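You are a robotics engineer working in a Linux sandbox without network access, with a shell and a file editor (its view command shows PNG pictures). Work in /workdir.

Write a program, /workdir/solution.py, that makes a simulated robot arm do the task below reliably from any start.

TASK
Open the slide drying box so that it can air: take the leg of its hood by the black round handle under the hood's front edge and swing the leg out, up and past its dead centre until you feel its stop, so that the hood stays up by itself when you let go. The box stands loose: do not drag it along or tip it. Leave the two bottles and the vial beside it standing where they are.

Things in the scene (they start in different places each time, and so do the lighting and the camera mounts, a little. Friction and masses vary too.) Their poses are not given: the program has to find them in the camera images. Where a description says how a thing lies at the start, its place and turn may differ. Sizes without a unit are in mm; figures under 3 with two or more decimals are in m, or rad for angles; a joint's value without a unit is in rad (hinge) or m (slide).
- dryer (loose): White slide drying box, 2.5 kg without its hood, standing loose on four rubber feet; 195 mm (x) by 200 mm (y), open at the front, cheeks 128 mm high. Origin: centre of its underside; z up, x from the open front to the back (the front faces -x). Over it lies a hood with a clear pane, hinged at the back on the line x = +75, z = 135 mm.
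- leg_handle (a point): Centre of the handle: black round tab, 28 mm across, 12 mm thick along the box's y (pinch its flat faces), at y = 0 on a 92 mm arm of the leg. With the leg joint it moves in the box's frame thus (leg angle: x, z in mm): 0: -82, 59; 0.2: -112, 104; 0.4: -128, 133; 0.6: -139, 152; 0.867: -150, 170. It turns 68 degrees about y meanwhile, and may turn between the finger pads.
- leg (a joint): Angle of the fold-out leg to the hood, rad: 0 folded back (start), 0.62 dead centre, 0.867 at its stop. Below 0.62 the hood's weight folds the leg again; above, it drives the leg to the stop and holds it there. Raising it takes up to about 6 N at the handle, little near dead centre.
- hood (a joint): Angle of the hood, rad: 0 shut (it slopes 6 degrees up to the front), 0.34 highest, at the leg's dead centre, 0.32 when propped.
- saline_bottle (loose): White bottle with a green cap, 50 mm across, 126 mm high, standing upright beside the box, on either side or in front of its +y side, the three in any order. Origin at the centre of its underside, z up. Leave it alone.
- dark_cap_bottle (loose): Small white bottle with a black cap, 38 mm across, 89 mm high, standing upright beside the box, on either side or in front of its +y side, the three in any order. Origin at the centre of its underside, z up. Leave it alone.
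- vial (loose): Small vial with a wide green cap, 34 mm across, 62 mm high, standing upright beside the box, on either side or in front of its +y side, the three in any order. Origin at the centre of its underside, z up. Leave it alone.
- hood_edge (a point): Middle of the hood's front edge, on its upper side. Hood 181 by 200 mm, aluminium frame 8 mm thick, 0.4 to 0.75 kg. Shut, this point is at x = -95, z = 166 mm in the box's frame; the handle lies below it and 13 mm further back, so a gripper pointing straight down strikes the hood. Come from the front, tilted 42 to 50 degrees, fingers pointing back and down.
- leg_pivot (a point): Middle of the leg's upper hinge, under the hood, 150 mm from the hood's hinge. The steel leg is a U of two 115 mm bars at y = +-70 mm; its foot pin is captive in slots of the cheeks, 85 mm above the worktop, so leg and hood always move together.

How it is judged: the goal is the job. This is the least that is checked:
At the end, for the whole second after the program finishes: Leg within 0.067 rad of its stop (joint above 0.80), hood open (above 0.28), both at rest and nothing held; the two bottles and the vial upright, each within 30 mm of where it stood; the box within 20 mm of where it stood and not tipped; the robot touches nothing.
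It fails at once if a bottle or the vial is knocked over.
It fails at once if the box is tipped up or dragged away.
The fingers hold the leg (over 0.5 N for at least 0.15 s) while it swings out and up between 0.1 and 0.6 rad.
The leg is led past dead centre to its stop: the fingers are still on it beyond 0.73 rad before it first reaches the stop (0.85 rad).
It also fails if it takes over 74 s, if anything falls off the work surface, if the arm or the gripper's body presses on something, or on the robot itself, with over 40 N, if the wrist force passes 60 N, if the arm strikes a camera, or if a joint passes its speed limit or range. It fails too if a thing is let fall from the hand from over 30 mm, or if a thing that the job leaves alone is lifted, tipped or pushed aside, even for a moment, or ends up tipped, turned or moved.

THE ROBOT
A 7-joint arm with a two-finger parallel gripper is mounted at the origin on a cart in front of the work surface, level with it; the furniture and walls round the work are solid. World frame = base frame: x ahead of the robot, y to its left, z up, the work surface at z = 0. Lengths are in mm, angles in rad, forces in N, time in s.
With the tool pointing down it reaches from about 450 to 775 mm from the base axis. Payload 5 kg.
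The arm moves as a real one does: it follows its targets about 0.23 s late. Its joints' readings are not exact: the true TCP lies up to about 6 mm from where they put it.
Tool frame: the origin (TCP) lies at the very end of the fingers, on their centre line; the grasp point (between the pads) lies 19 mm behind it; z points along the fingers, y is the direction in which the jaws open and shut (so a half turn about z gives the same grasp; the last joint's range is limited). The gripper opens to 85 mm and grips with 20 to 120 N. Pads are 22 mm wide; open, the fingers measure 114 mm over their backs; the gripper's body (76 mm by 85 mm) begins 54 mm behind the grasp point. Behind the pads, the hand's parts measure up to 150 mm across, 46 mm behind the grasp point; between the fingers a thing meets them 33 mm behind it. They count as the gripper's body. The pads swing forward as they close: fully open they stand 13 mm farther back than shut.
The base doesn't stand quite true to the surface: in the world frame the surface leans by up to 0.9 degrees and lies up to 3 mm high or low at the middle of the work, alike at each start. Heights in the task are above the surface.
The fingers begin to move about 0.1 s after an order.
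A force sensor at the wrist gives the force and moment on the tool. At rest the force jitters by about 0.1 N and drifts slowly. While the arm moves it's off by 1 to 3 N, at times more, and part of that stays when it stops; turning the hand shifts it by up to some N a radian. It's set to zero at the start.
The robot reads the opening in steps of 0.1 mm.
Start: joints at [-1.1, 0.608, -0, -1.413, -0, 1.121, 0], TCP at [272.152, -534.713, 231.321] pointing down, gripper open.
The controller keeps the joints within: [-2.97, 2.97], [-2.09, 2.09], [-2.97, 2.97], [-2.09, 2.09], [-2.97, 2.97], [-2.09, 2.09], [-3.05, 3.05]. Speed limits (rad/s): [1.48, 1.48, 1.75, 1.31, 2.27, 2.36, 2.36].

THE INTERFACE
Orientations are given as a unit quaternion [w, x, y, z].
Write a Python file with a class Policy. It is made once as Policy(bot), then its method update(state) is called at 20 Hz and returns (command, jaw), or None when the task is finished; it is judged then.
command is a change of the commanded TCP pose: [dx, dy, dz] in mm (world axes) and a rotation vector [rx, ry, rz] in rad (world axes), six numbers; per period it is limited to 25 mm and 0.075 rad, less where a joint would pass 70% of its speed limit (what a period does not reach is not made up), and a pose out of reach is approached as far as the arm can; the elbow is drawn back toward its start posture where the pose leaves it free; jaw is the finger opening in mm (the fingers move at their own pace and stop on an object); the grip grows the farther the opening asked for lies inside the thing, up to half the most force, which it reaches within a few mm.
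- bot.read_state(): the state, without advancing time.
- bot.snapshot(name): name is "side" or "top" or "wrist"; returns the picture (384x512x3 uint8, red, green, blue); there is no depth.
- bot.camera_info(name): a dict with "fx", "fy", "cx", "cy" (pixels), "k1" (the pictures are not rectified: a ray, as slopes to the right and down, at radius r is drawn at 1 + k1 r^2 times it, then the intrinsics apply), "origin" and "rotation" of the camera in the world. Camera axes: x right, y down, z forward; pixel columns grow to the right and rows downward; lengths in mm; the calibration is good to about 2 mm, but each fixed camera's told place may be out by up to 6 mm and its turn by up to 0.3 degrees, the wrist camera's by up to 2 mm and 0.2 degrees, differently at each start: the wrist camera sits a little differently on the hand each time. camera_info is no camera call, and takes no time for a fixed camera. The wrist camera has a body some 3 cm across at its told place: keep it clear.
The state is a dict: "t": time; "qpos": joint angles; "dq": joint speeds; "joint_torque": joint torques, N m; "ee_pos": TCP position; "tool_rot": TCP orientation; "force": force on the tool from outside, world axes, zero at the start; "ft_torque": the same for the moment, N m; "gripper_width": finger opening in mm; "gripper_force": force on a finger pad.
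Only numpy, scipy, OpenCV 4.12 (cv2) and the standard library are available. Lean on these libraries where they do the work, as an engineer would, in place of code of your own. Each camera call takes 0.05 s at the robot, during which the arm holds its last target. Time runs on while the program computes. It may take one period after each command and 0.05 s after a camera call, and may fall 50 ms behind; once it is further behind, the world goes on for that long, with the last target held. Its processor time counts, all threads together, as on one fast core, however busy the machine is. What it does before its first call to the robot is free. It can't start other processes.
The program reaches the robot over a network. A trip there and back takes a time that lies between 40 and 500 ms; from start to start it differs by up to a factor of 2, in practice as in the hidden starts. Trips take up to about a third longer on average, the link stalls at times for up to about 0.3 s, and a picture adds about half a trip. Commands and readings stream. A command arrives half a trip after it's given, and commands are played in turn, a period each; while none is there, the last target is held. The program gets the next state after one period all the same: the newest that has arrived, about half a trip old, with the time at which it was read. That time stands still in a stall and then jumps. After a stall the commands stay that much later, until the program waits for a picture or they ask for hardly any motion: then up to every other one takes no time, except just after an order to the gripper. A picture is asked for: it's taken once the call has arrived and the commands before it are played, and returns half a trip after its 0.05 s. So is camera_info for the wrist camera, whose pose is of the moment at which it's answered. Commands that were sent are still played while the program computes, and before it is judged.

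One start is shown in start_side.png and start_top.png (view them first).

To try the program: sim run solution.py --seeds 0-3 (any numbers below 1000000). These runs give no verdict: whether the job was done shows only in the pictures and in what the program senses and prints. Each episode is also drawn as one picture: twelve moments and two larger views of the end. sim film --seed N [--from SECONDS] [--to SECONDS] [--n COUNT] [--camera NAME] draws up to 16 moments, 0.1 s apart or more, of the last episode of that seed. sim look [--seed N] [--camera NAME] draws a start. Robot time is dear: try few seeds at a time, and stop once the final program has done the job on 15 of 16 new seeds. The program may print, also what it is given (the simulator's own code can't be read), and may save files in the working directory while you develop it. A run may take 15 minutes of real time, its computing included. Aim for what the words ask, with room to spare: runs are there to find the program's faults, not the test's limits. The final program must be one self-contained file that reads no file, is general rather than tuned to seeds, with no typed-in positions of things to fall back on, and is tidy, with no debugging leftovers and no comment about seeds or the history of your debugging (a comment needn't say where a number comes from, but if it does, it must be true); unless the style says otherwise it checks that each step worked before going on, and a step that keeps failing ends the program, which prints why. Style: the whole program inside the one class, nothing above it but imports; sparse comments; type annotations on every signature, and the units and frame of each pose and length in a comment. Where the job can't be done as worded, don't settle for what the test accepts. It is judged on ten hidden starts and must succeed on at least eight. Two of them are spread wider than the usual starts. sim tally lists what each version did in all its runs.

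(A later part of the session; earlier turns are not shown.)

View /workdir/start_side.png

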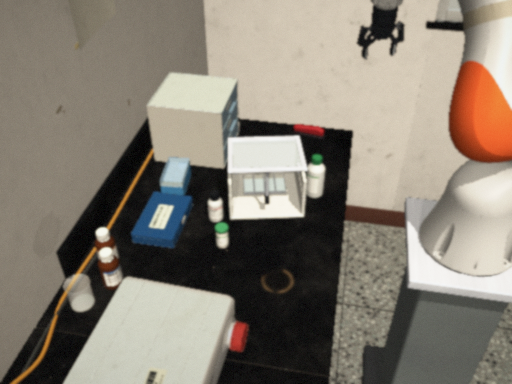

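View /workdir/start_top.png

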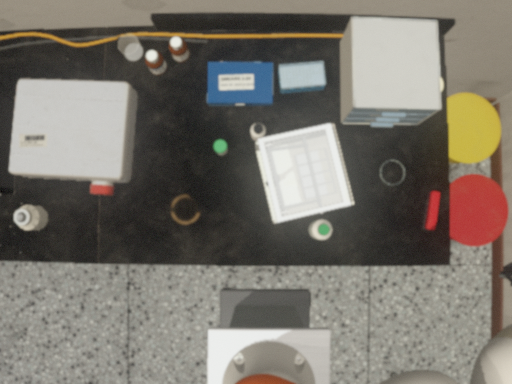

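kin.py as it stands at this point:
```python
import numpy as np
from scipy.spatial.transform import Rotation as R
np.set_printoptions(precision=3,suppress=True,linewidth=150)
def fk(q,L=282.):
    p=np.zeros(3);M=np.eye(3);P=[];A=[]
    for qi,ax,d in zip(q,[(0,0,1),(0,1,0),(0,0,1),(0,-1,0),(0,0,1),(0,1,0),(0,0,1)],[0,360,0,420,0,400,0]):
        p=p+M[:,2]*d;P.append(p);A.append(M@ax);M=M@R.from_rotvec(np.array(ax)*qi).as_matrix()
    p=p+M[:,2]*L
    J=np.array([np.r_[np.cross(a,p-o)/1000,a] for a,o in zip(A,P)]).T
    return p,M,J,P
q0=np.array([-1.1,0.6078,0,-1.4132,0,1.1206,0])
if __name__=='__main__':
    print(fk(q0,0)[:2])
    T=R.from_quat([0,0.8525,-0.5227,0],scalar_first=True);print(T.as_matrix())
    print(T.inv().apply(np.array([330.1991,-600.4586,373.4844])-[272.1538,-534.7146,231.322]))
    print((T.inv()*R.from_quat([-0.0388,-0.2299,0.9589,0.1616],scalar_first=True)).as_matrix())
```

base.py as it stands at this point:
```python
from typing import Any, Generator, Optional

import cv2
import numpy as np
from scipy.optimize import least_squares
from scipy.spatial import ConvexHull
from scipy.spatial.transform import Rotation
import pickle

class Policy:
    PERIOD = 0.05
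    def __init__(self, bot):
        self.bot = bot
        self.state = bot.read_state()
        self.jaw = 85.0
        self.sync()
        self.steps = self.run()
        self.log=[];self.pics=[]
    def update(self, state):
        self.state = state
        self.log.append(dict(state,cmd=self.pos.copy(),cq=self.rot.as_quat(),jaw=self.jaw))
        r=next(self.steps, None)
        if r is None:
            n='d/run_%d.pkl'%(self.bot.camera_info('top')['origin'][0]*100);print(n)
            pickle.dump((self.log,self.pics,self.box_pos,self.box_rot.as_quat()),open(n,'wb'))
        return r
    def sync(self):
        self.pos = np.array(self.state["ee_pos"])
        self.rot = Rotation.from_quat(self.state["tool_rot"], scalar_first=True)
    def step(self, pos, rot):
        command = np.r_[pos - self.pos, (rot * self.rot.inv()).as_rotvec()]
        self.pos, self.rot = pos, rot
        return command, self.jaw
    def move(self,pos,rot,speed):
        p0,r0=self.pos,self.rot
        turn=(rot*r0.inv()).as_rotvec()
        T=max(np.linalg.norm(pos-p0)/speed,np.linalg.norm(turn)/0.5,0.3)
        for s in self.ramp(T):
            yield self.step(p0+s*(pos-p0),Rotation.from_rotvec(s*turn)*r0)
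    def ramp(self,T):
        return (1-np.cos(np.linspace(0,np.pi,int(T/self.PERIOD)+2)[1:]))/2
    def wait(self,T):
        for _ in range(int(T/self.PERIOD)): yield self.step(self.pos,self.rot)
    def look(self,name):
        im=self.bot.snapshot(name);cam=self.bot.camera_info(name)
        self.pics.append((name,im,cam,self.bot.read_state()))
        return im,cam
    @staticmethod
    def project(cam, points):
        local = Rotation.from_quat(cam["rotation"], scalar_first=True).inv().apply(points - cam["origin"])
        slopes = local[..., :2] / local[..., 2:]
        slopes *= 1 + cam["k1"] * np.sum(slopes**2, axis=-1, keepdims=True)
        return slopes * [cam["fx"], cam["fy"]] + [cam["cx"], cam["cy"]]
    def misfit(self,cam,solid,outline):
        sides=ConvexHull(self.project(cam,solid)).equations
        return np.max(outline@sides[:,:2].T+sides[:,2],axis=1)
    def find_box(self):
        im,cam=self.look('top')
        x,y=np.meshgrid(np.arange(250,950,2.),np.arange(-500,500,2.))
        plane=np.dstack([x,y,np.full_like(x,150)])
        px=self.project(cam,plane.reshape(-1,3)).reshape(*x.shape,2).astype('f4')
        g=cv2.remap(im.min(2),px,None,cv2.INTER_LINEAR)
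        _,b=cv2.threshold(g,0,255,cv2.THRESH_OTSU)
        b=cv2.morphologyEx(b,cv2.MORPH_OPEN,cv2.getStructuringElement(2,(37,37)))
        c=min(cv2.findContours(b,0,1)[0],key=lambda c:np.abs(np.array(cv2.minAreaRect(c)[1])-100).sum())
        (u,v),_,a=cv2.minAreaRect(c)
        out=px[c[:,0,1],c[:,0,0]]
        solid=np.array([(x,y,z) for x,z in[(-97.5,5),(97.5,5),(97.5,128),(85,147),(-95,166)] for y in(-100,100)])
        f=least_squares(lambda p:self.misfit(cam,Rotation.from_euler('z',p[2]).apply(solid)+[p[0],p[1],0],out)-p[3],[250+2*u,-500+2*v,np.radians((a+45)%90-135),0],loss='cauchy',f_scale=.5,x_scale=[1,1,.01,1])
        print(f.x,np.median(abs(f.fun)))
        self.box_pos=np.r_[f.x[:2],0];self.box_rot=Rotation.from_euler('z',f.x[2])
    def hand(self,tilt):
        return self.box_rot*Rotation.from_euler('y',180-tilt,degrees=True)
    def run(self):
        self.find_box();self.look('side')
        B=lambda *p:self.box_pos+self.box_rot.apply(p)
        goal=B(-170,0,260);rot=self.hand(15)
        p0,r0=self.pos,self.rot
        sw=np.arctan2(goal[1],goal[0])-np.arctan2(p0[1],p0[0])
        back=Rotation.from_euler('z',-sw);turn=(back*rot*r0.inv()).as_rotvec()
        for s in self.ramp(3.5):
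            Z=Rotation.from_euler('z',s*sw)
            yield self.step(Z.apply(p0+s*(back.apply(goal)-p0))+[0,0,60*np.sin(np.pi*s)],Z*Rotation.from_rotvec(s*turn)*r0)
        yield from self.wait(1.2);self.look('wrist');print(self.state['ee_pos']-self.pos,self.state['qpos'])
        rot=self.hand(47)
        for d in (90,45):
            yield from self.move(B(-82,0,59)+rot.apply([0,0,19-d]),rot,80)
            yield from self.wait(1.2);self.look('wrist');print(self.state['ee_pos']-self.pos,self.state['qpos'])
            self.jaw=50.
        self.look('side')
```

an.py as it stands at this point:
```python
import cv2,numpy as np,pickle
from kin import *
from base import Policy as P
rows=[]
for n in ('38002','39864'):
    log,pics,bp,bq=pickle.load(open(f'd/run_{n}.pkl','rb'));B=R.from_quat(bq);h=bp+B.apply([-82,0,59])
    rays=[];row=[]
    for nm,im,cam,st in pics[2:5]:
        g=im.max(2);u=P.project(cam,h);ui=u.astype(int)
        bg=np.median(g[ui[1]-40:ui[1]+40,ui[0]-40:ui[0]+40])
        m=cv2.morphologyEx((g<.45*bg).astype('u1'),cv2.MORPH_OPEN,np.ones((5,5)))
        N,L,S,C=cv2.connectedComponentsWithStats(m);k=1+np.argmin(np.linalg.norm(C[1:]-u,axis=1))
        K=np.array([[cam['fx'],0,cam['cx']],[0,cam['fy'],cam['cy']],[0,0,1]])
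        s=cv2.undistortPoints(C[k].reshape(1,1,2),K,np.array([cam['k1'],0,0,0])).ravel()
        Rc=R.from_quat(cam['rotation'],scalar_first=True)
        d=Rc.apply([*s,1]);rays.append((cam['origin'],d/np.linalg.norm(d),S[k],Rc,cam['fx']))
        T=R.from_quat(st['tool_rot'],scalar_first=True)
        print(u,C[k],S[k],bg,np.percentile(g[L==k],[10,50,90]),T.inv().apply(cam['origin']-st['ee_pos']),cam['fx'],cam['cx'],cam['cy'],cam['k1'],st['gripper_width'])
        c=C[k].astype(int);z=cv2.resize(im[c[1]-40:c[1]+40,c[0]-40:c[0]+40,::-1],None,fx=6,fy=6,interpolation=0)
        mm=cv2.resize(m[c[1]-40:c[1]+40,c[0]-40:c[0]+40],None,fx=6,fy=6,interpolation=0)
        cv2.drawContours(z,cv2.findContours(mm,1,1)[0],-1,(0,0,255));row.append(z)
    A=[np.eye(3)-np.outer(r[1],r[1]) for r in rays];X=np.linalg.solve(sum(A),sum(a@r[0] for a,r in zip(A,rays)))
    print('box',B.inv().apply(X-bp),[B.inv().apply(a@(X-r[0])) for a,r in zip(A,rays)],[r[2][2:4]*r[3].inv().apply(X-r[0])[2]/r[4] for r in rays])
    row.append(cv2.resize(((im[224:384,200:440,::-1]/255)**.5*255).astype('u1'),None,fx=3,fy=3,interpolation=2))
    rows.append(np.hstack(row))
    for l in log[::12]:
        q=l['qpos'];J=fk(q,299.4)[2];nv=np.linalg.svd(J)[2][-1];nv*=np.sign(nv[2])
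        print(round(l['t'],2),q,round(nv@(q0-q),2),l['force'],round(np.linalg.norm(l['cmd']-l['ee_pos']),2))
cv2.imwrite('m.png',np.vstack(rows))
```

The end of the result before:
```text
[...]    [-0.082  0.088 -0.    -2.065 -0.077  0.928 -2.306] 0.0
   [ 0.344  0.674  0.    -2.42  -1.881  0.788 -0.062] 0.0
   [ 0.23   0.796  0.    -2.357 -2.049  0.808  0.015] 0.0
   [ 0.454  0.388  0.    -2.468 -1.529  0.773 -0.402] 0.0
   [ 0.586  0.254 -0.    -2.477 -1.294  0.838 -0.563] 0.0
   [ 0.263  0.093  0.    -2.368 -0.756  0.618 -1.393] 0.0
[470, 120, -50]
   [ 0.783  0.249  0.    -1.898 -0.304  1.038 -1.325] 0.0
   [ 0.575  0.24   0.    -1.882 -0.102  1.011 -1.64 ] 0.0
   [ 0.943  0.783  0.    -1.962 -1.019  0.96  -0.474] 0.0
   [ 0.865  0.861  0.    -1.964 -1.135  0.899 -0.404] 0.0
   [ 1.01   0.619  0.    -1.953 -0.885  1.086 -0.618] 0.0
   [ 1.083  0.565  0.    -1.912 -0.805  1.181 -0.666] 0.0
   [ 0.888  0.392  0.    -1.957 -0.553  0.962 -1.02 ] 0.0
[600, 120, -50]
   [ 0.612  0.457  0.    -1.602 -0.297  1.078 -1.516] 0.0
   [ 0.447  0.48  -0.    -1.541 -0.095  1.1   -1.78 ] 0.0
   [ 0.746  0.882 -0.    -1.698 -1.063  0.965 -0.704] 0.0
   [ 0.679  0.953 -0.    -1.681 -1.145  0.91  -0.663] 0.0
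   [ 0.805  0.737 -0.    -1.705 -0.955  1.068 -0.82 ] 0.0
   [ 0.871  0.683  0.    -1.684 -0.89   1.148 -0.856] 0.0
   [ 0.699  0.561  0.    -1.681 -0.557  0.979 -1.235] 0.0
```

```bash
cd /workdir; cat > solution.py <<'E'
from itertools import product
from typing import Any, Generator, Optional

import cv2
import numpy as np
from scipy.ndimage import map_coordinates
from scipy.optimize import least_squares
from scipy.spatial import ConvexHull
from scipy.spatial.transform import Rotation


class Policy:
    """Props the drying box's hood open by leading its leg to the stop.

    Units: mm, rad, N, s, unless a name or comment says otherwise.
    Frames: world (robot base), box (centre of its underside, x front to back,
    z up) and tool (TCP, z along the fingers, y across the jaws).
    "travel" is the distance along the handle's path from the folded position.
    """

    Order = tuple[np.ndarray, float]
    Steps = Generator[Order, None, Any]

    PERIOD = 0.05

    SHOULDER = np.array([0.0, 0.0, 360.0])  # mm, world
    WRIST = np.array([0.0, 0.0, -299.4])  # mm, tool
    GRASP = np.array([0.0, 0.0, -19.0])  # mm, tool
    REACH = (420.0, 790.0)  # mm, shoulder to wrist, inside the elbow's range
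    JAW_OPEN = 50.0  # mm
    PAD_TIP = -4.0  # mm, tool z at JAW_OPEN
    STANDOFF = 50.0  # mm, grasp point to handle along tool z

    # mm, box frame
    BOX_PROFILE = ((-97.5, 5), (97.5, 5), (97.5, 128), (85, 147), (-95, 166))  # x, z
    BOX_WIDTH = 200.0
    HOOD_HEIGHT = 150.0
    SURVEY = np.array([-170.0, 0.0, 260.0])

    def __init__(self, bot: Any) -> None:
        self.path, self.travels, self.leg_angles = self.linkage()
        self.stop_travel = self.travel_at(0.867)
        self.bot = bot
        self.state = bot.read_state()
        self.pos, self.rot = self.measured_pose()  # commanded TCP pose, mm, world
        self.jaw = self.JAW_OPEN
        self.force_zero = np.zeros(3)  # N, world
        self.box_pos, self.box_rot = np.zeros(3), Rotation.identity()  # mm, world
        self.stance = (0.0, 0.0, 0.0)
        self.steps = self.run()

    def update(self, state: dict) -> Optional[Order]:
        self.state = state
        try:
            return next(self.steps, None)
        except RuntimeError as reason:
            print(f"Stopped: {reason}")
            return None

    def run(self) -> Steps:
        self.locate_box()
        self.stance = self.choose_stance()
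        yield from self.travel_to_survey()
        high_ray = self.sight_handle(*self.look("wrist"), 0.0, 20.0)
        origin, ray = high_ray
        self.box_pos += origin + ray * (self.handle(0.0)[2] - origin[2]) / ray[2] - self.handle(0.0)
        self.stance = self.choose_stance()
        yield from self.move(*self.grasp_pose(0.0, self.STANDOFF), 90.0)
        self.aim(high_ray)
        yield from self.move(*self.grasp_pose(0.0), 40.0)
        yield from self.experiment()

    # Geometry

    @staticmethod
    def linkage() -> tuple[np.ndarray, np.ndarray, np.ndarray]:
        """Handle path (mm, box), travel (mm) and leg angle, to beyond the stop."""
        turn = np.linspace(0.0, 1.45, 300)
        pivot_z = 85 + 115 * np.cos(0.963 - turn)
        slope = np.arcsin((pivot_z - 135) / 150)
        x = 75 - 150 * np.cos(slope) - 92 * np.sin(turn + 0.085)
        z = pivot_z - 92 * np.cos(turn + 0.085)
        travels = np.r_[0.0, np.cumsum(np.hypot(np.diff(x), np.diff(z)))]
        return np.c_[x, np.zeros_like(x), z], travels, turn - slope + slope[0]

    def travel_at(self, leg_angle: float) -> float:
        return float(np.interp(leg_angle, self.leg_angles, self.travels))

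    def handle(self, travel: float) -> np.ndarray:
        """Centre of the handle, mm, world."""
        return self.box_pos + self.box_rot.apply([np.interp(travel, self.travels, c) for c in self.path.T])

    def tangent(self, travel: float) -> np.ndarray:
        chord = self.handle(travel + 1.0) - self.handle(travel - 1.0)
        return chord / np.linalg.norm(chord)

    def hand_rotation(self, tilt_deg: float, skew_deg: float) -> Rotation:
        """Tool in the world: fingers pointing back and down, camera underneath."""
        return self.box_rot * Rotation.from_euler("YX", [180 - tilt_deg, skew_deg], degrees=True)

    def grasp_pose(self, travel: float, back: float = 0.0) -> tuple[np.ndarray, Rotation]:
        """TCP pose (mm, world) with the grasp point `back` mm short of the handle."""
        tilt, tilt_change, skew = self.stance
        rot = self.hand_rotation(tilt + tilt_change * min(travel / self.travel_at(0.7), 1.0), skew)
        return self.handle(travel) - rot.apply(self.GRASP + [0, 0, back]), rot

    def choose_stance(self) -> tuple[float, float, float]:
        """Tilt, its change over the swing, and skew (degrees) that keep the wrist in reach."""
        options = np.array(list(product((46, 43, 49), range(-30, 31, 10), range(-12, 13))), float)
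        tilt, tilt_change, skew = options.T
        waypoints = [(travel, 0.0) for travel in np.linspace(0, self.stop_travel + 8, 10)]
        waypoints += [(0.0, self.STANDOFF), (self.stop_travel, self.STANDOFF)]
        excess = np.zeros(len(options))  # mm
        for travel, back in waypoints:
            tilts = tilt + tilt_change * min(travel / self.travel_at(0.7), 1.0)
            rots = self.box_rot * Rotation.from_euler("YX", np.c_[180 - tilts, skew], degrees=True)
            wrists = self.handle(travel) + rots.apply(self.WRIST - self.GRASP - [0, 0, back])
            reach = np.linalg.norm(wrists - self.SHOULDER, axis=1)
            excess = np.maximum(excess, abs(reach - np.clip(reach, *self.REACH)))
        best = np.argmin(100 * excess + 20 * abs(skew) + abs(tilt_change + 20) + abs(tilt - 46))
        return tuple(options[best])

    # Vision

    def look(self, name: str) -> tuple[np.ndarray, dict]:
        return self.bot.snapshot(name), self.bot.camera_info(name)

    @staticmethod
    def project(camera: dict, points: np.ndarray) -> np.ndarray:
        """Pixels (column, row) of points in mm, world."""
        local = Rotation.from_quat(camera["rotation"], scalar_first=True).inv().apply(points - camera["origin"])
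        slopes = local[..., :2] / local[..., 2:]
        slopes *= 1 + camera["k1"] * np.sum(slopes**2, axis=-1, keepdims=True)
        return slopes * [camera["fx"], camera["fy"]] + [camera["cx"], camera["cy"]]

    @staticmethod
    def ray(camera: dict, pixel: np.ndarray) -> np.ndarray:
        """Unit direction of a pixel, world."""
        matrix = np.array([[camera["fx"], 0, camera["cx"]], [0, camera["fy"], camera["cy"]], [0, 0, 1]])
        slopes = cv2.undistortPoints(pixel.reshape(1, 1, 2), matrix, np.array([camera["k1"], 0, 0, 0]))
        ray = Rotation.from_quat(camera["rotation"], scalar_first=True).apply([*slopes.ravel(), 1.0])
        return ray / np.linalg.norm(ray)

    def locate_box(self) -> None:
        """Fits the box's pose to the bright square of its size seen from above."""
        image, camera = self.look("top")
        cell = 2.0  # mm per cell of a world grid over the workspace, at the hood's height
        x, y = np.meshgrid(np.arange(250, 950, cell), np.arange(-500, 500, cell))
        grid = np.dstack([x, y, np.full_like(x, self.HOOD_HEIGHT)])
        pixels = self.project(camera, grid.reshape(-1, 3)).reshape(*x.shape, 2).astype(np.float32)
        plan = cv2.remap(image.min(axis=2), pixels, None, cv2.INTER_LINEAR)
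        disc = cv2.getStructuringElement(cv2.MORPH_ELLIPSE, (37, 37))
        _, bright = cv2.threshold(plan, 0, 255, cv2.THRESH_OTSU)
        blobs, _ = cv2.findContours(cv2.morphologyEx(bright, cv2.MORPH_OPEN, disc), cv2.RETR_LIST, cv2.CHAIN_APPROX_NONE)
        errors = [np.abs(cell * np.array(cv2.minAreaRect(blob)[1]) - self.BOX_WIDTH).max() for blob in blobs]
        if min(errors, default=np.inf) > 25:
            raise RuntimeError("the box is not in the top picture")
        blob = blobs[np.argmin(errors)]
        (column, row), _, angle_deg = cv2.minAreaRect(blob)
        outline = pixels[blob[:, 0, 1], blob[:, 0, 0]]
        centre = grid[round(row), round(column)] * [1, 1, 0]
        corners = np.array([(x, side * self.BOX_WIDTH / 2, z) for x, z in self.BOX_PROFILE for side in (-1, 1)])

        def misfit(guess: np.ndarray) -> np.ndarray:
            box_x, box_y, yaw, blur = guess
            placed = Rotation.from_euler("z", yaw).apply(corners) + [box_x, box_y, 0]
            sides = ConvexHull(self.project(camera, placed)).equations
            return np.max(outline @ sides[:, :2].T + sides[:, 2], axis=1) - blur

        start = [*centre[:2], self.front_yaw(centre, np.radians(angle_deg)), 0.0]
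        fit = least_squares(misfit, start, loss="cauchy", f_scale=0.5, x_scale=[1, 1, 0.01, 1]).x
        self.box_pos, self.box_rot = np.r_[fit[:2], 0.0], Rotation.from_euler("z", fit[2])

    def front_yaw(self, centre: np.ndarray, edge_yaw: float) -> float:
        """Of the square's four turns, the one that shows the side camera a dark handle."""
        image, camera = self.look("side")
        spots = cv2.morphologyEx(image.max(axis=2), cv2.MORPH_BLACKHAT, np.ones((13, 13), np.uint8))
        spots = cv2.dilate(cv2.blur(spots, (3, 5)), np.ones((13, 13), np.uint8))
        yaws = edge_yaw + np.arange(4) * np.pi / 2
        handles = self.project(camera, centre + Rotation.from_euler("z", yaws).apply(self.path[0]))
        view = centre - camera["origin"]
        facing = np.cos(yaws - np.arctan2(view[1], view[0])) > 0.55
        return yaws[np.argmax(facing * (1.0 + map_coordinates(spots, handles.T[::-1], order=0)))]

    def sight_handle(self, image: np.ndarray, camera: dict, travel: float, doubt: float) -> tuple[np.ndarray, np.ndarray]:
        """Line of sight (origin in mm, direction; world) to the handle, sought within `doubt` mm."""
        expected = self.handle(travel)
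        rim = np.linspace(0, 2 * np.pi, 48)
        rings = ((12.5, -6.0), (14.0, -4.5), (14.0, 4.5), (12.5, 6.0))  # radius, box y; mm
        solid = np.vstack([np.c_[r * np.cos(rim), np.full_like(rim, y), r * np.sin(rim)] for r, y in rings])
        shape = self.project(camera, expected + self.box_rot.apply(solid))
        centre = self.project(camera, expected)

        # The template omits the end of the handle that its arm may hide.
        zoom, border = 3, 4
        corner = shape.min(axis=0) - border
        size = ((np.ptp(shape, axis=0) * [1, 0.65] + [2 * border, border]) * zoom).astype(int)
        template = np.full(size[::-1], 255, np.uint8)
        cv2.fillConvexPoly(template, cv2.convexHull(np.rint((shape - corner) * zoom).astype(np.int32)), 0)
        slack = int(zoom * doubt * camera["fx"] / np.linalg.norm(expected - camera["origin"]))
        warp = np.c_[zoom * np.eye(2), slack - zoom * corner]
        window = cv2.warpAffine(image.max(axis=2), warp, tuple(size + 2 * slack))
        window = np.minimum(window, int(0.6 * np.percentile(window, 70)))
        scores = cv2.matchTemplate(window, cv2.blur(template, (5, 5)), cv2.TM_CCOEFF_NORMED)
        _, score, _, place = cv2.minMaxLoc(scores)
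        print('score', score, (np.array(place) - slack) / zoom)
        if score < 0.7:
            raise RuntimeError("the handle is not seen where it should be")
        return camera["origin"], self.ray(camera, centre + (np.array(place) - slack) / zoom)

    def camera_shift(self, image: np.ndarray, camera: dict) -> np.ndarray:
        """Error of the wrist camera's place along the jaw axis (mm, world), from the pad seen edge-on."""
        offsets = np.arange(-4.0, 4.01, 0.1)  # mm, tool y
        x, y = np.meshgrid(np.linspace(-8, 6, 15), offsets - self.state["gripper_width"] / 2)
        points = self.pos + self.rot.apply(np.c_[x.ravel(), y.ravel(), np.full(x.size, self.PAD_TIP)])
        grey = map_coordinates(image.mean(axis=2), self.project(camera, points).T[::-1], order=1)
        profile = grey.reshape(x.shape).mean(axis=1)
        rise = profile[8:] - profile[:-8]
        print('pad', rise.max(), offsets[4 + np.argmax(rise)])
        if rise.max() < 20:
            raise RuntimeError("the finger pad is not seen in the wrist picture")
        return self.rot.apply([0, -offsets[4 + np.argmax(rise)], 0])

    def aim(self, high_sight: tuple[np.ndarray, np.ndarray]) -> None:
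        """Places the handle on a close line of sight, where the high one crosses it."""
        image, camera = self.look("wrist")
        origin, ray = self.sight_handle(image, camera, 0.0, 12.0)
        high_origin, high_ray = high_sight
        depth = np.linalg.lstsq(np.c_[ray, -high_ray], high_origin - origin, rcond=None)[0][0]
        change = origin + depth * ray + self.camera_shift(image, camera) - self.handle(0.0)
        print('aim', self.box_rot.inv().apply(change))
        self.box_pos += change

    # Motion

    def measured_pose(self) -> tuple[np.ndarray, Rotation]:
        return np.array(self.state["ee_pos"]), Rotation.from_quat(self.state["tool_rot"], scalar_first=True)

    def order(self, pos: np.ndarray, rot: Rotation) -> Order:
        """One period's command to a TCP pose (mm, world)."""
        command = np.r_[pos - self.pos, (rot * self.rot.inv()).as_rotvec()]
        self.pos, self.rot = pos, rot
        return command, self.jaw

    def ramp(self, seconds: float) -> np.ndarray:
        return (1 - np.cos(np.linspace(0, np.pi, round(seconds / self.PERIOD) + 2)[1:])) / 2

    def hold(self, seconds: float) -> Steps:
        """Stands still; returns the mean force reading meanwhile (N, world)."""
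        forces = []
        for _ in range(round(seconds / self.PERIOD)):
            yield self.order(self.pos, self.rot)
            forces.append(self.state["force"])
        return np.mean(forces, axis=0)

    def within_reach(self, pos: np.ndarray, rot: Rotation) -> np.ndarray:
        """The nearest TCP position (mm, world) that the elbow allows."""
        arm = pos + rot.apply(self.WRIST) - self.SHOULDER
        reach = np.linalg.norm(arm)
        return pos + arm * (np.clip(reach, self.REACH[0] - 5, self.REACH[1] + 5) / reach - 1)

    def move(self, pos: np.ndarray, rot: Rotation, speed: float) -> Steps:
        """Free move to a TCP pose (mm, world) at a mean speed in mm/s."""
        pos = self.within_reach(pos, rot)
        for _ in range(2):
            start_pos, start_rot = self.pos, self.rot
            turn = (rot * start_rot.inv()).as_rotvec()
            for share in self.ramp(max(np.linalg.norm(pos - start_pos) / speed, np.linalg.norm(turn) / 0.4)):
                next_rot = Rotation.from_rotvec(share * turn) * start_rot
                yield self.order(self.within_reach(start_pos + share * (pos - start_pos), next_rot), next_rot)
            for _ in range(50):
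                if np.linalg.norm(self.state["ee_pos"] - pos) < 0.3:
                    return
                yield from self.hold(self.PERIOD)
            self.pos, self.rot = self.measured_pose()
        raise RuntimeError("the arm does not reach its target")

    def travel_to_survey(self) -> Steps:
        """Arcs round the base to look down on the box's front."""
        rot = self.hand_rotation(15.0, self.stance[2])
        pos = self.within_reach(self.box_pos + self.box_rot.apply(self.SURVEY), rot)
        start_pos, start_rot = self.pos, self.rot
        sweep = np.arctan2(pos[1], pos[0]) - np.arctan2(start_pos[1], start_pos[0])
        unswept = Rotation.from_euler("z", -sweep)
        shift, turn = unswept.apply(pos) - start_pos, (unswept * rot * start_rot.inv()).as_rotvec()
        for share in self.ramp(3.5):
            swept = Rotation.from_euler("z", share * sweep)
            next_pos = swept.apply(start_pos + share * shift) + [0, 0, 60 * np.sin(np.pi * share)]
            next_rot = swept * Rotation.from_rotvec(share * turn) * start_rot
            yield self.order(self.within_reach(next_pos, next_rot), next_rot)
        yield from self.move(pos, rot, 90.0)
E
cat > wrap.txt <<'E'

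import pickle
np.set_printoptions(precision=2,suppress=True)
Base=Policy
class Policy(Base):
    def __init__(self,bot):
        self.log=[];self.pics=[];self.travel=0.
        super().__init__(bot)
    def look(self,name):
        r=super().look(name);self.pics.append((name,*r,self.state));return r
    def update(self,state):
        r=super().update(state)
        self.log.append(dict(state,cmd=self.pos.copy(),cq=self.rot.as_quat(),jaw=self.jaw,travel=self.travel,f0=self.force_zero,tan=self.tangent(self.travel)))
        if r is None:
            n='d/run_%d.pkl'%(self.bot.camera_info('top')['origin'][0]*100);print(n,self.stance,self.box_pos,self.box_rot.as_euler('xyz',degrees=True))
            pickle.dump((self.log,self.pics,self.box_pos,self.box_rot.as_quat()),open(n,'wb'))
        return r
E
cat > exp.txt <<'E'
    def experiment(self):
        self.jaw=20.
        yield from self.hold(1.5)
        self.force_zero=yield from self.hold(.3)
        self.look('wrist')
        while self.jaw>9 and self.state['gripper_force']<15:
            self.jaw-=.2 if self.jaw>14 else .04
            yield from self.hold(.05)
        yield from self.hold(1.)
        self.look('wrist')
        p=self.pos
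        for d in ([0,.5,0],[0,-.5,0],[0,0,0]):
            yield self.order(p+self.box_rot.apply(d),self.rot)
            yield from self.hold(1.)
        for s in self.ramp(9):
            self.travel=s*self.travel_at(.78)
            yield self.order(*self.grasp_pose(self.travel))
            if np.linalg.norm(self.state['force']-self.force_zero)>22: raise RuntimeError('force')
        while self.travel<self.stop_travel+10 and (self.state['force']-self.force_zero)@self.tangent(self.travel)>-7:
            self.travel+=.075
            yield self.order(*self.grasp_pose(self.travel))
        yield from self.hold(1.)
        self.look('wrist')
        self.jaw=50.
        yield from self.hold(1.5)
        yield from self.move(*self.grasp_pose(self.stop_travel,50),40)
        self.sight_handle(*self.look('wrist'),self.stop_travel,12)
E
cat solution.py wrap.txt exp.txt > dev.py; sim run dev.py --seeds 0
cat > plot.py <<'E'
import sys,cv2,pickle
from kin import *
def panel(t,ys,names,lo,hi,step,W=1500,H=260):
    im=np.full((H,W,3),255,'u1');X=lambda t_:(40+(t_-t[0])/(t[-1]-t[0])*(W-50));Y=lambda y:H-5-(np.clip(y,lo,hi)-lo)/(hi-lo)*(H-10)
    for v in np.arange(lo,hi+1e-6,step):cv2.line(im,(40,int(Y(v))),(W,int(Y(v))),(220,)*3);cv2.putText(im,'%g'%v,(0,int(Y(v))+4),0,.4,0)
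    for v in range(int(t[0])+1,int(t[-1])+1):cv2.line(im,(int(X(v)),0),(int(X(v)),H),(235,)*3);cv2.putText(im,str(v),(int(X(v)),H-8),0,.4,0)
    for i,(y,n) in enumerate(zip(ys,names)):
        c=[(0,0,220),(0,150,0),(220,0,0),(0,0,0)][i];cv2.polylines(im,[np.c_[X(t),Y(y)].astype('i4')],False,c,1,16);cv2.putText(im,n,(60+130*i,20),0,.5,c)
    return im
out=[]
for n in sys.argv[1:]:
    log,pics,bp,bq=pickle.load(open(f'd/run_{n}.pkl','rb'));B=R.from_quat(bq)
    log=log[next(i for i,l in enumerate(log) if l['jaw']<50):]
    g=lambda k:np.array([l[k] for l in log]);t=g('t');T=g('tan');y=B.apply([0,1,0]);N=np.cross(y,T)
    dec=lambda F:[(F*T).sum(1),F@y,(F*N).sum(1)]
    out+=[panel(t,dec(g('force')-g('f0')),['F tan '+n,'F lat','F norm'],-16,12,4),panel(t,[g('gripper_force'),g('gripper_width'),g('jaw'),g('travel')/4],['grip','width','jaw','travel/4'],0,45,5)]
    if len(sys.argv)==2:
        out+=[panel(t,dec(g('ee_pos')-g('cmd')),['e tan','lat','norm'],-3,3,1)]
        w=np.hstack([p[1][100:384,160:460,::-1] for p in pics if p[0]=='wrist'][-5:]);out.append(np.pad(w,((0,0),(0,1500-w.shape[1]),(0,0))))
cv2.imwrite('m.png',np.vstack(out))
E
python3 plot.py 40372
```

View /workdir/m.png

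```text
seed 0: ran (50.32 s, 0.05 s of it while the program computed)
  peaks (forces smoothed over 0.04 s; joint_speed as a share of its limit): {'wrist_N': 20.17, 'joint_speed': 0.39}
  printed:
    score 0.9456719756126404 [-3.  1.]
    score 0.9483181238174438 [0.   3.67]
    pad 122.48055481505361 1.2000000000000046
    aim [-1.53 -1.47  2.36]
    score 0.9574058651924133 [ 2.33 -3.33]
    d/run_40372.pkl (np.float64(46.0), np.float64(-20.0), np.float64(0.0)) [515.37  54.26   2.36] [  0.     0.   -70.39]
seed 0 drawn, picture: /workdir/pics/film_4_0.png
1 run
```

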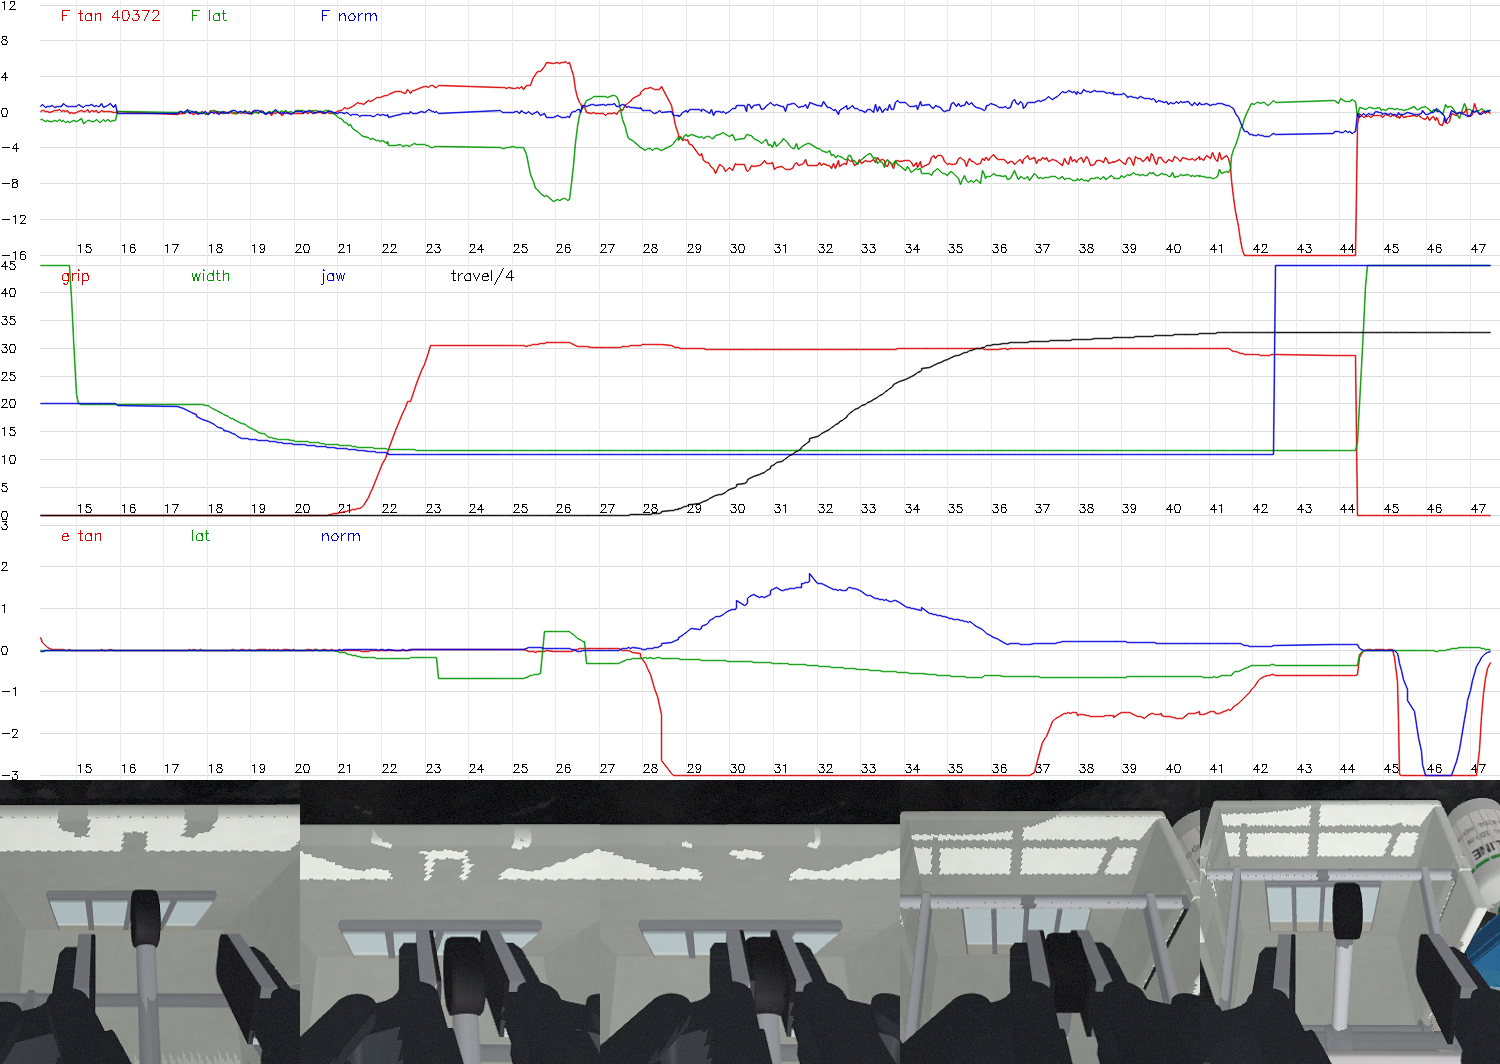

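View /workdir/pics/film_4_0.png

```bash
cd /workdir; python3 -c "
import pickle
from kin import *
from solution import Policy as P
p,t,l=P.linkage();print([np.interp(a,l,t).round(1) for a in (.62,.73,.8,.85,.867)],t[-1])
log,pics,bp,bq=pickle.load(open('d/run_40372.pkl','rb'));B=R.from_quat(bq)
for l in log[::2]:
    if 20<l['t']<23.3 or 40.7<l['t']<42.5:print(round(l['t'],2),round(l['jaw'],2),l['gripper_width'],round(l['gripper_force'],1),round(l['travel'],2),B.inv().apply(l['force']-l['f0']),B.inv().apply(l['ee_pos']-bp))
"
```

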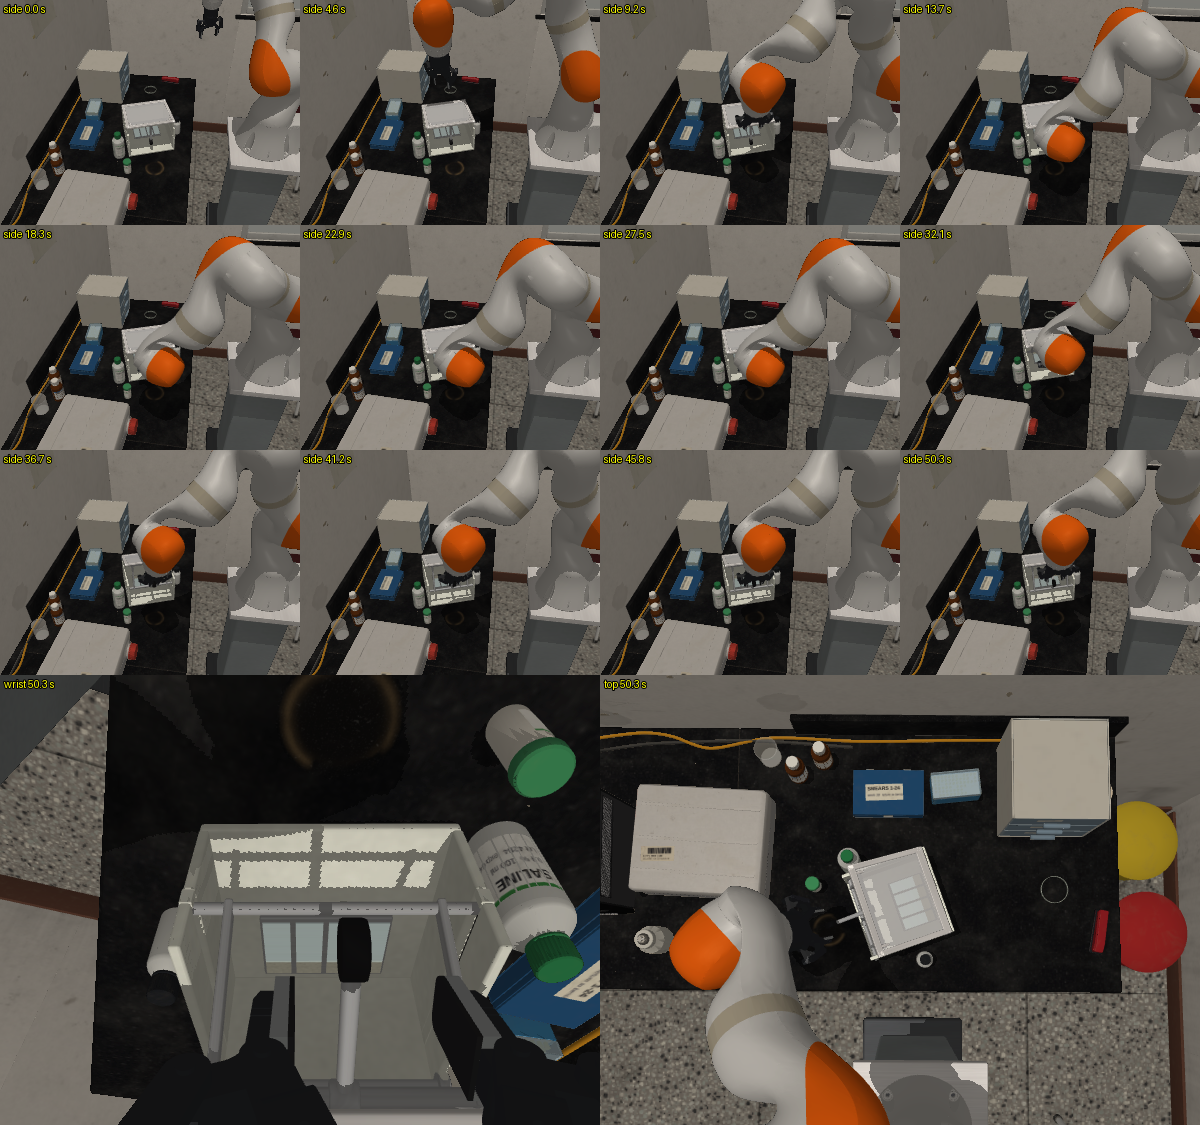

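```text
[np.float64(111.5), np.float64(120.8), np.float64(125.9), np.float64(129.2), np.float64(130.2)] 145.76160342426104
20.19 12.68 13.209 0.0 0.0 [ 0.147  0.21  -0.007] [-68.323  -0.002  45.803]
20.24 12.6 13.209 0.0 0.0 [0.024 0.088 0.118] [-68.325  -0.003  45.802]
20.34 12.52 13.098 0.0 0.0 [0.217 0.17  0.054] [-68.328  -0.001  45.803]
20.46 12.44 12.987 0.0 0.0 [ 0.072  0.142 -0.068] [-68.325  -0.001  45.804]
20.56 12.36 12.987 0.0 0.0 [0.108 0.119 0.01 ] [-68.323  -0.003  45.804]
20.66 12.28 12.876 0.0 0.0 [ 0.054  0.053 -0.208] [-68.327  -0.001  45.804]
20.75 12.2 12.765 0.0 0.0 [0.124 0.219 0.05 ] [-68.325  -0.003  45.803]
20.85 12.12 12.654 0.1 0.0 [ 0.083 -0.144  0.078] [-68.325  -0.003  45.804]
20.99 12.04 12.654 0.3 0.0 [-0.14  -0.472 -0.066] [-68.32   -0.036  45.8  ]
21.09 11.96 12.543000000000001 0.5 0.0 [-0.164 -0.723  0.104] [-68.319  -0.058  45.798]
21.19 11.88 12.432 0.7 0.0 [-0.287 -1.113  0.264] [-68.315  -0.084  45.797]
21.29 11.8 12.432 0.9 0.0 [-0.574 -1.384  0.158] [-68.31   -0.11   45.795]
21.39 11.72 12.321 1.1 0.0 [-0.668 -2.051  0.502] [-68.308  -0.135  45.792]
21.44 11.64 12.21 1.2 0.0 [-0.89  -2.209  0.624] [-68.307  -0.15   45.79 ]
21.54 11.56 12.21 1.4 0.0 [-0.899 -2.623  0.55 ] [-68.302  -0.175  45.79 ]
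21.69 11.48 12.099 3.2 0.0 [-1.133 -2.864  0.76 ] [-68.302  -0.188  45.79 ]
21.79 11.4 12.099 4.8 0.0 [-1.249 -2.913  0.703] [-68.305  -0.191  45.79 ]
21.88 11.32 11.988 6.5 0.0 [-1.242 -3.207  1.157] [-68.31   -0.193  45.791]
21.98 11.24 11.988 8.4 0.0 [-1.342 -3.299  1.071] [-68.308  -0.199  45.793]
22.08 11.16 11.988 10.3 0.0 [-1.397 -3.439  1.221] [-68.314  -0.199  45.793]
22.14 11.08 11.877 11.2 0.0 [-1.411 -3.316  1.316] [-68.314  -0.199  45.794]
22.15 11.0 11.877 11.8 0.0 [-1.676 -3.705  1.181] [-68.312  -0.201  45.793]
22.32 10.96 11.877 15.2 0.0 [-1.709 -3.72   1.534] [-68.318  -0.201  45.798]
22.48 10.96 11.766 18.3 0.0 [-1.47  -3.842  1.681] [-68.317  -0.201  45.8  ]
22.59 10.96 11.766 20.5 0.0 [-1.644 -3.749  1.904] [-68.325  -0.199  45.803]
22.68 10.96 11.766 20.5 0.0 [-1.231 -3.782  1.725] [-68.314  -0.19   45.811]
22.7 10.96 11.766 21.5 0.0 [-1.673 -3.662  1.804] [-68.314  -0.187  45.814]
22.8 10.96 11.655000000000001 23.7 0.0 [-1.696 -3.673  1.958] [-68.316  -0.186  45.817]
22.98 10.96 11.655000000000001 27.0 0.0 [-1.865 -3.582  2.212] [-68.32   -0.186  45.818]
23.07 10.96 11.655000000000001 29.3 0.0 [-1.542 -3.737  2.322] [-68.321  -0.187  45.82 ]
23.18 10.96 11.655000000000001 30.4 0.0 [-1.786 -3.947  2.333] [-68.32   -0.186  45.822]
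23.21 10.96 11.655000000000001 30.4 0.0 [-1.73  -3.798  2.149] [-68.321  -0.186  45.821]
40.77 10.96 11.544 30.0 130.39 [ 3.534 -7.184 -3.604] [-140.374   -0.643  152.057]
40.83 10.96 11.544 29.9 130.54 [ 3.411 -7.186 -3.962] [-140.42    -0.647  152.133]
40.93 10.96 11.544 30.0 130.69 [ 3.333 -7.347 -3.595] [-140.506   -0.649  152.267]
41.08 10.96 11.544 30.0 130.84 [ 3.16  -7.448 -3.411] [-140.612   -0.649  152.445]
41.14 10.96 11.544 29.9 130.99 [ 3.569 -7.365 -4.079] [-140.667   -0.648  152.536]
41.24 10.96 11.544 30.0 131.14 [ 3.154 -6.471 -3.326] [-140.752   -0.624  152.66 ]
41.39 10.96 11.544 29.9 131.29 [ 3.246 -6.604 -3.746] [-140.868   -0.62   152.853]
41.48 10.96 11.544 29.8 131.44 [ 3.784 -6.346 -4.783] [-140.943   -0.621  152.973]
41.57 10.96 11.544 29.5 131.44 [ 5.433 -4.182 -7.941] [-140.986   -0.548  153.045]
41.67 10.96 11.544 29.3 131.44 [  6.312  -2.687 -11.174] [-141.031   -0.511  153.116]
41.77 10.96 11.544 29.1 131.44 [  6.763  -1.448 -14.05 ] [-141.098   -0.463  153.183]
41.88 10.96 11.544 28.9 131.44 [  8.038   0.088 -17.089] [-141.193   -0.412  153.266]
41.98 10.96 11.544 28.8 131.44 [  8.154   0.959 -17.893] [-141.264   -0.382  153.365]
42.08 10.96 11.544 28.8 131.44 [  8.167   1.115 -18.006] [-141.341   -0.371  153.494]
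42.18 10.96 11.544 28.8 131.44 [  8.139   0.993 -17.984] [-141.406   -0.365  153.586]
42.28 10.96 11.544 28.8 131.44 [  8.061   1.094 -18.119] [-141.437   -0.365  153.634]
42.38 10.96 11.544 28.8 131.44 [  8.092   0.831 -18.191] [-141.445   -0.365  153.653]
42.48 10.96 11.544 28.8 131.44 [  8.593   1.297 -18.284] [-141.435   -0.359  153.67 ]
```

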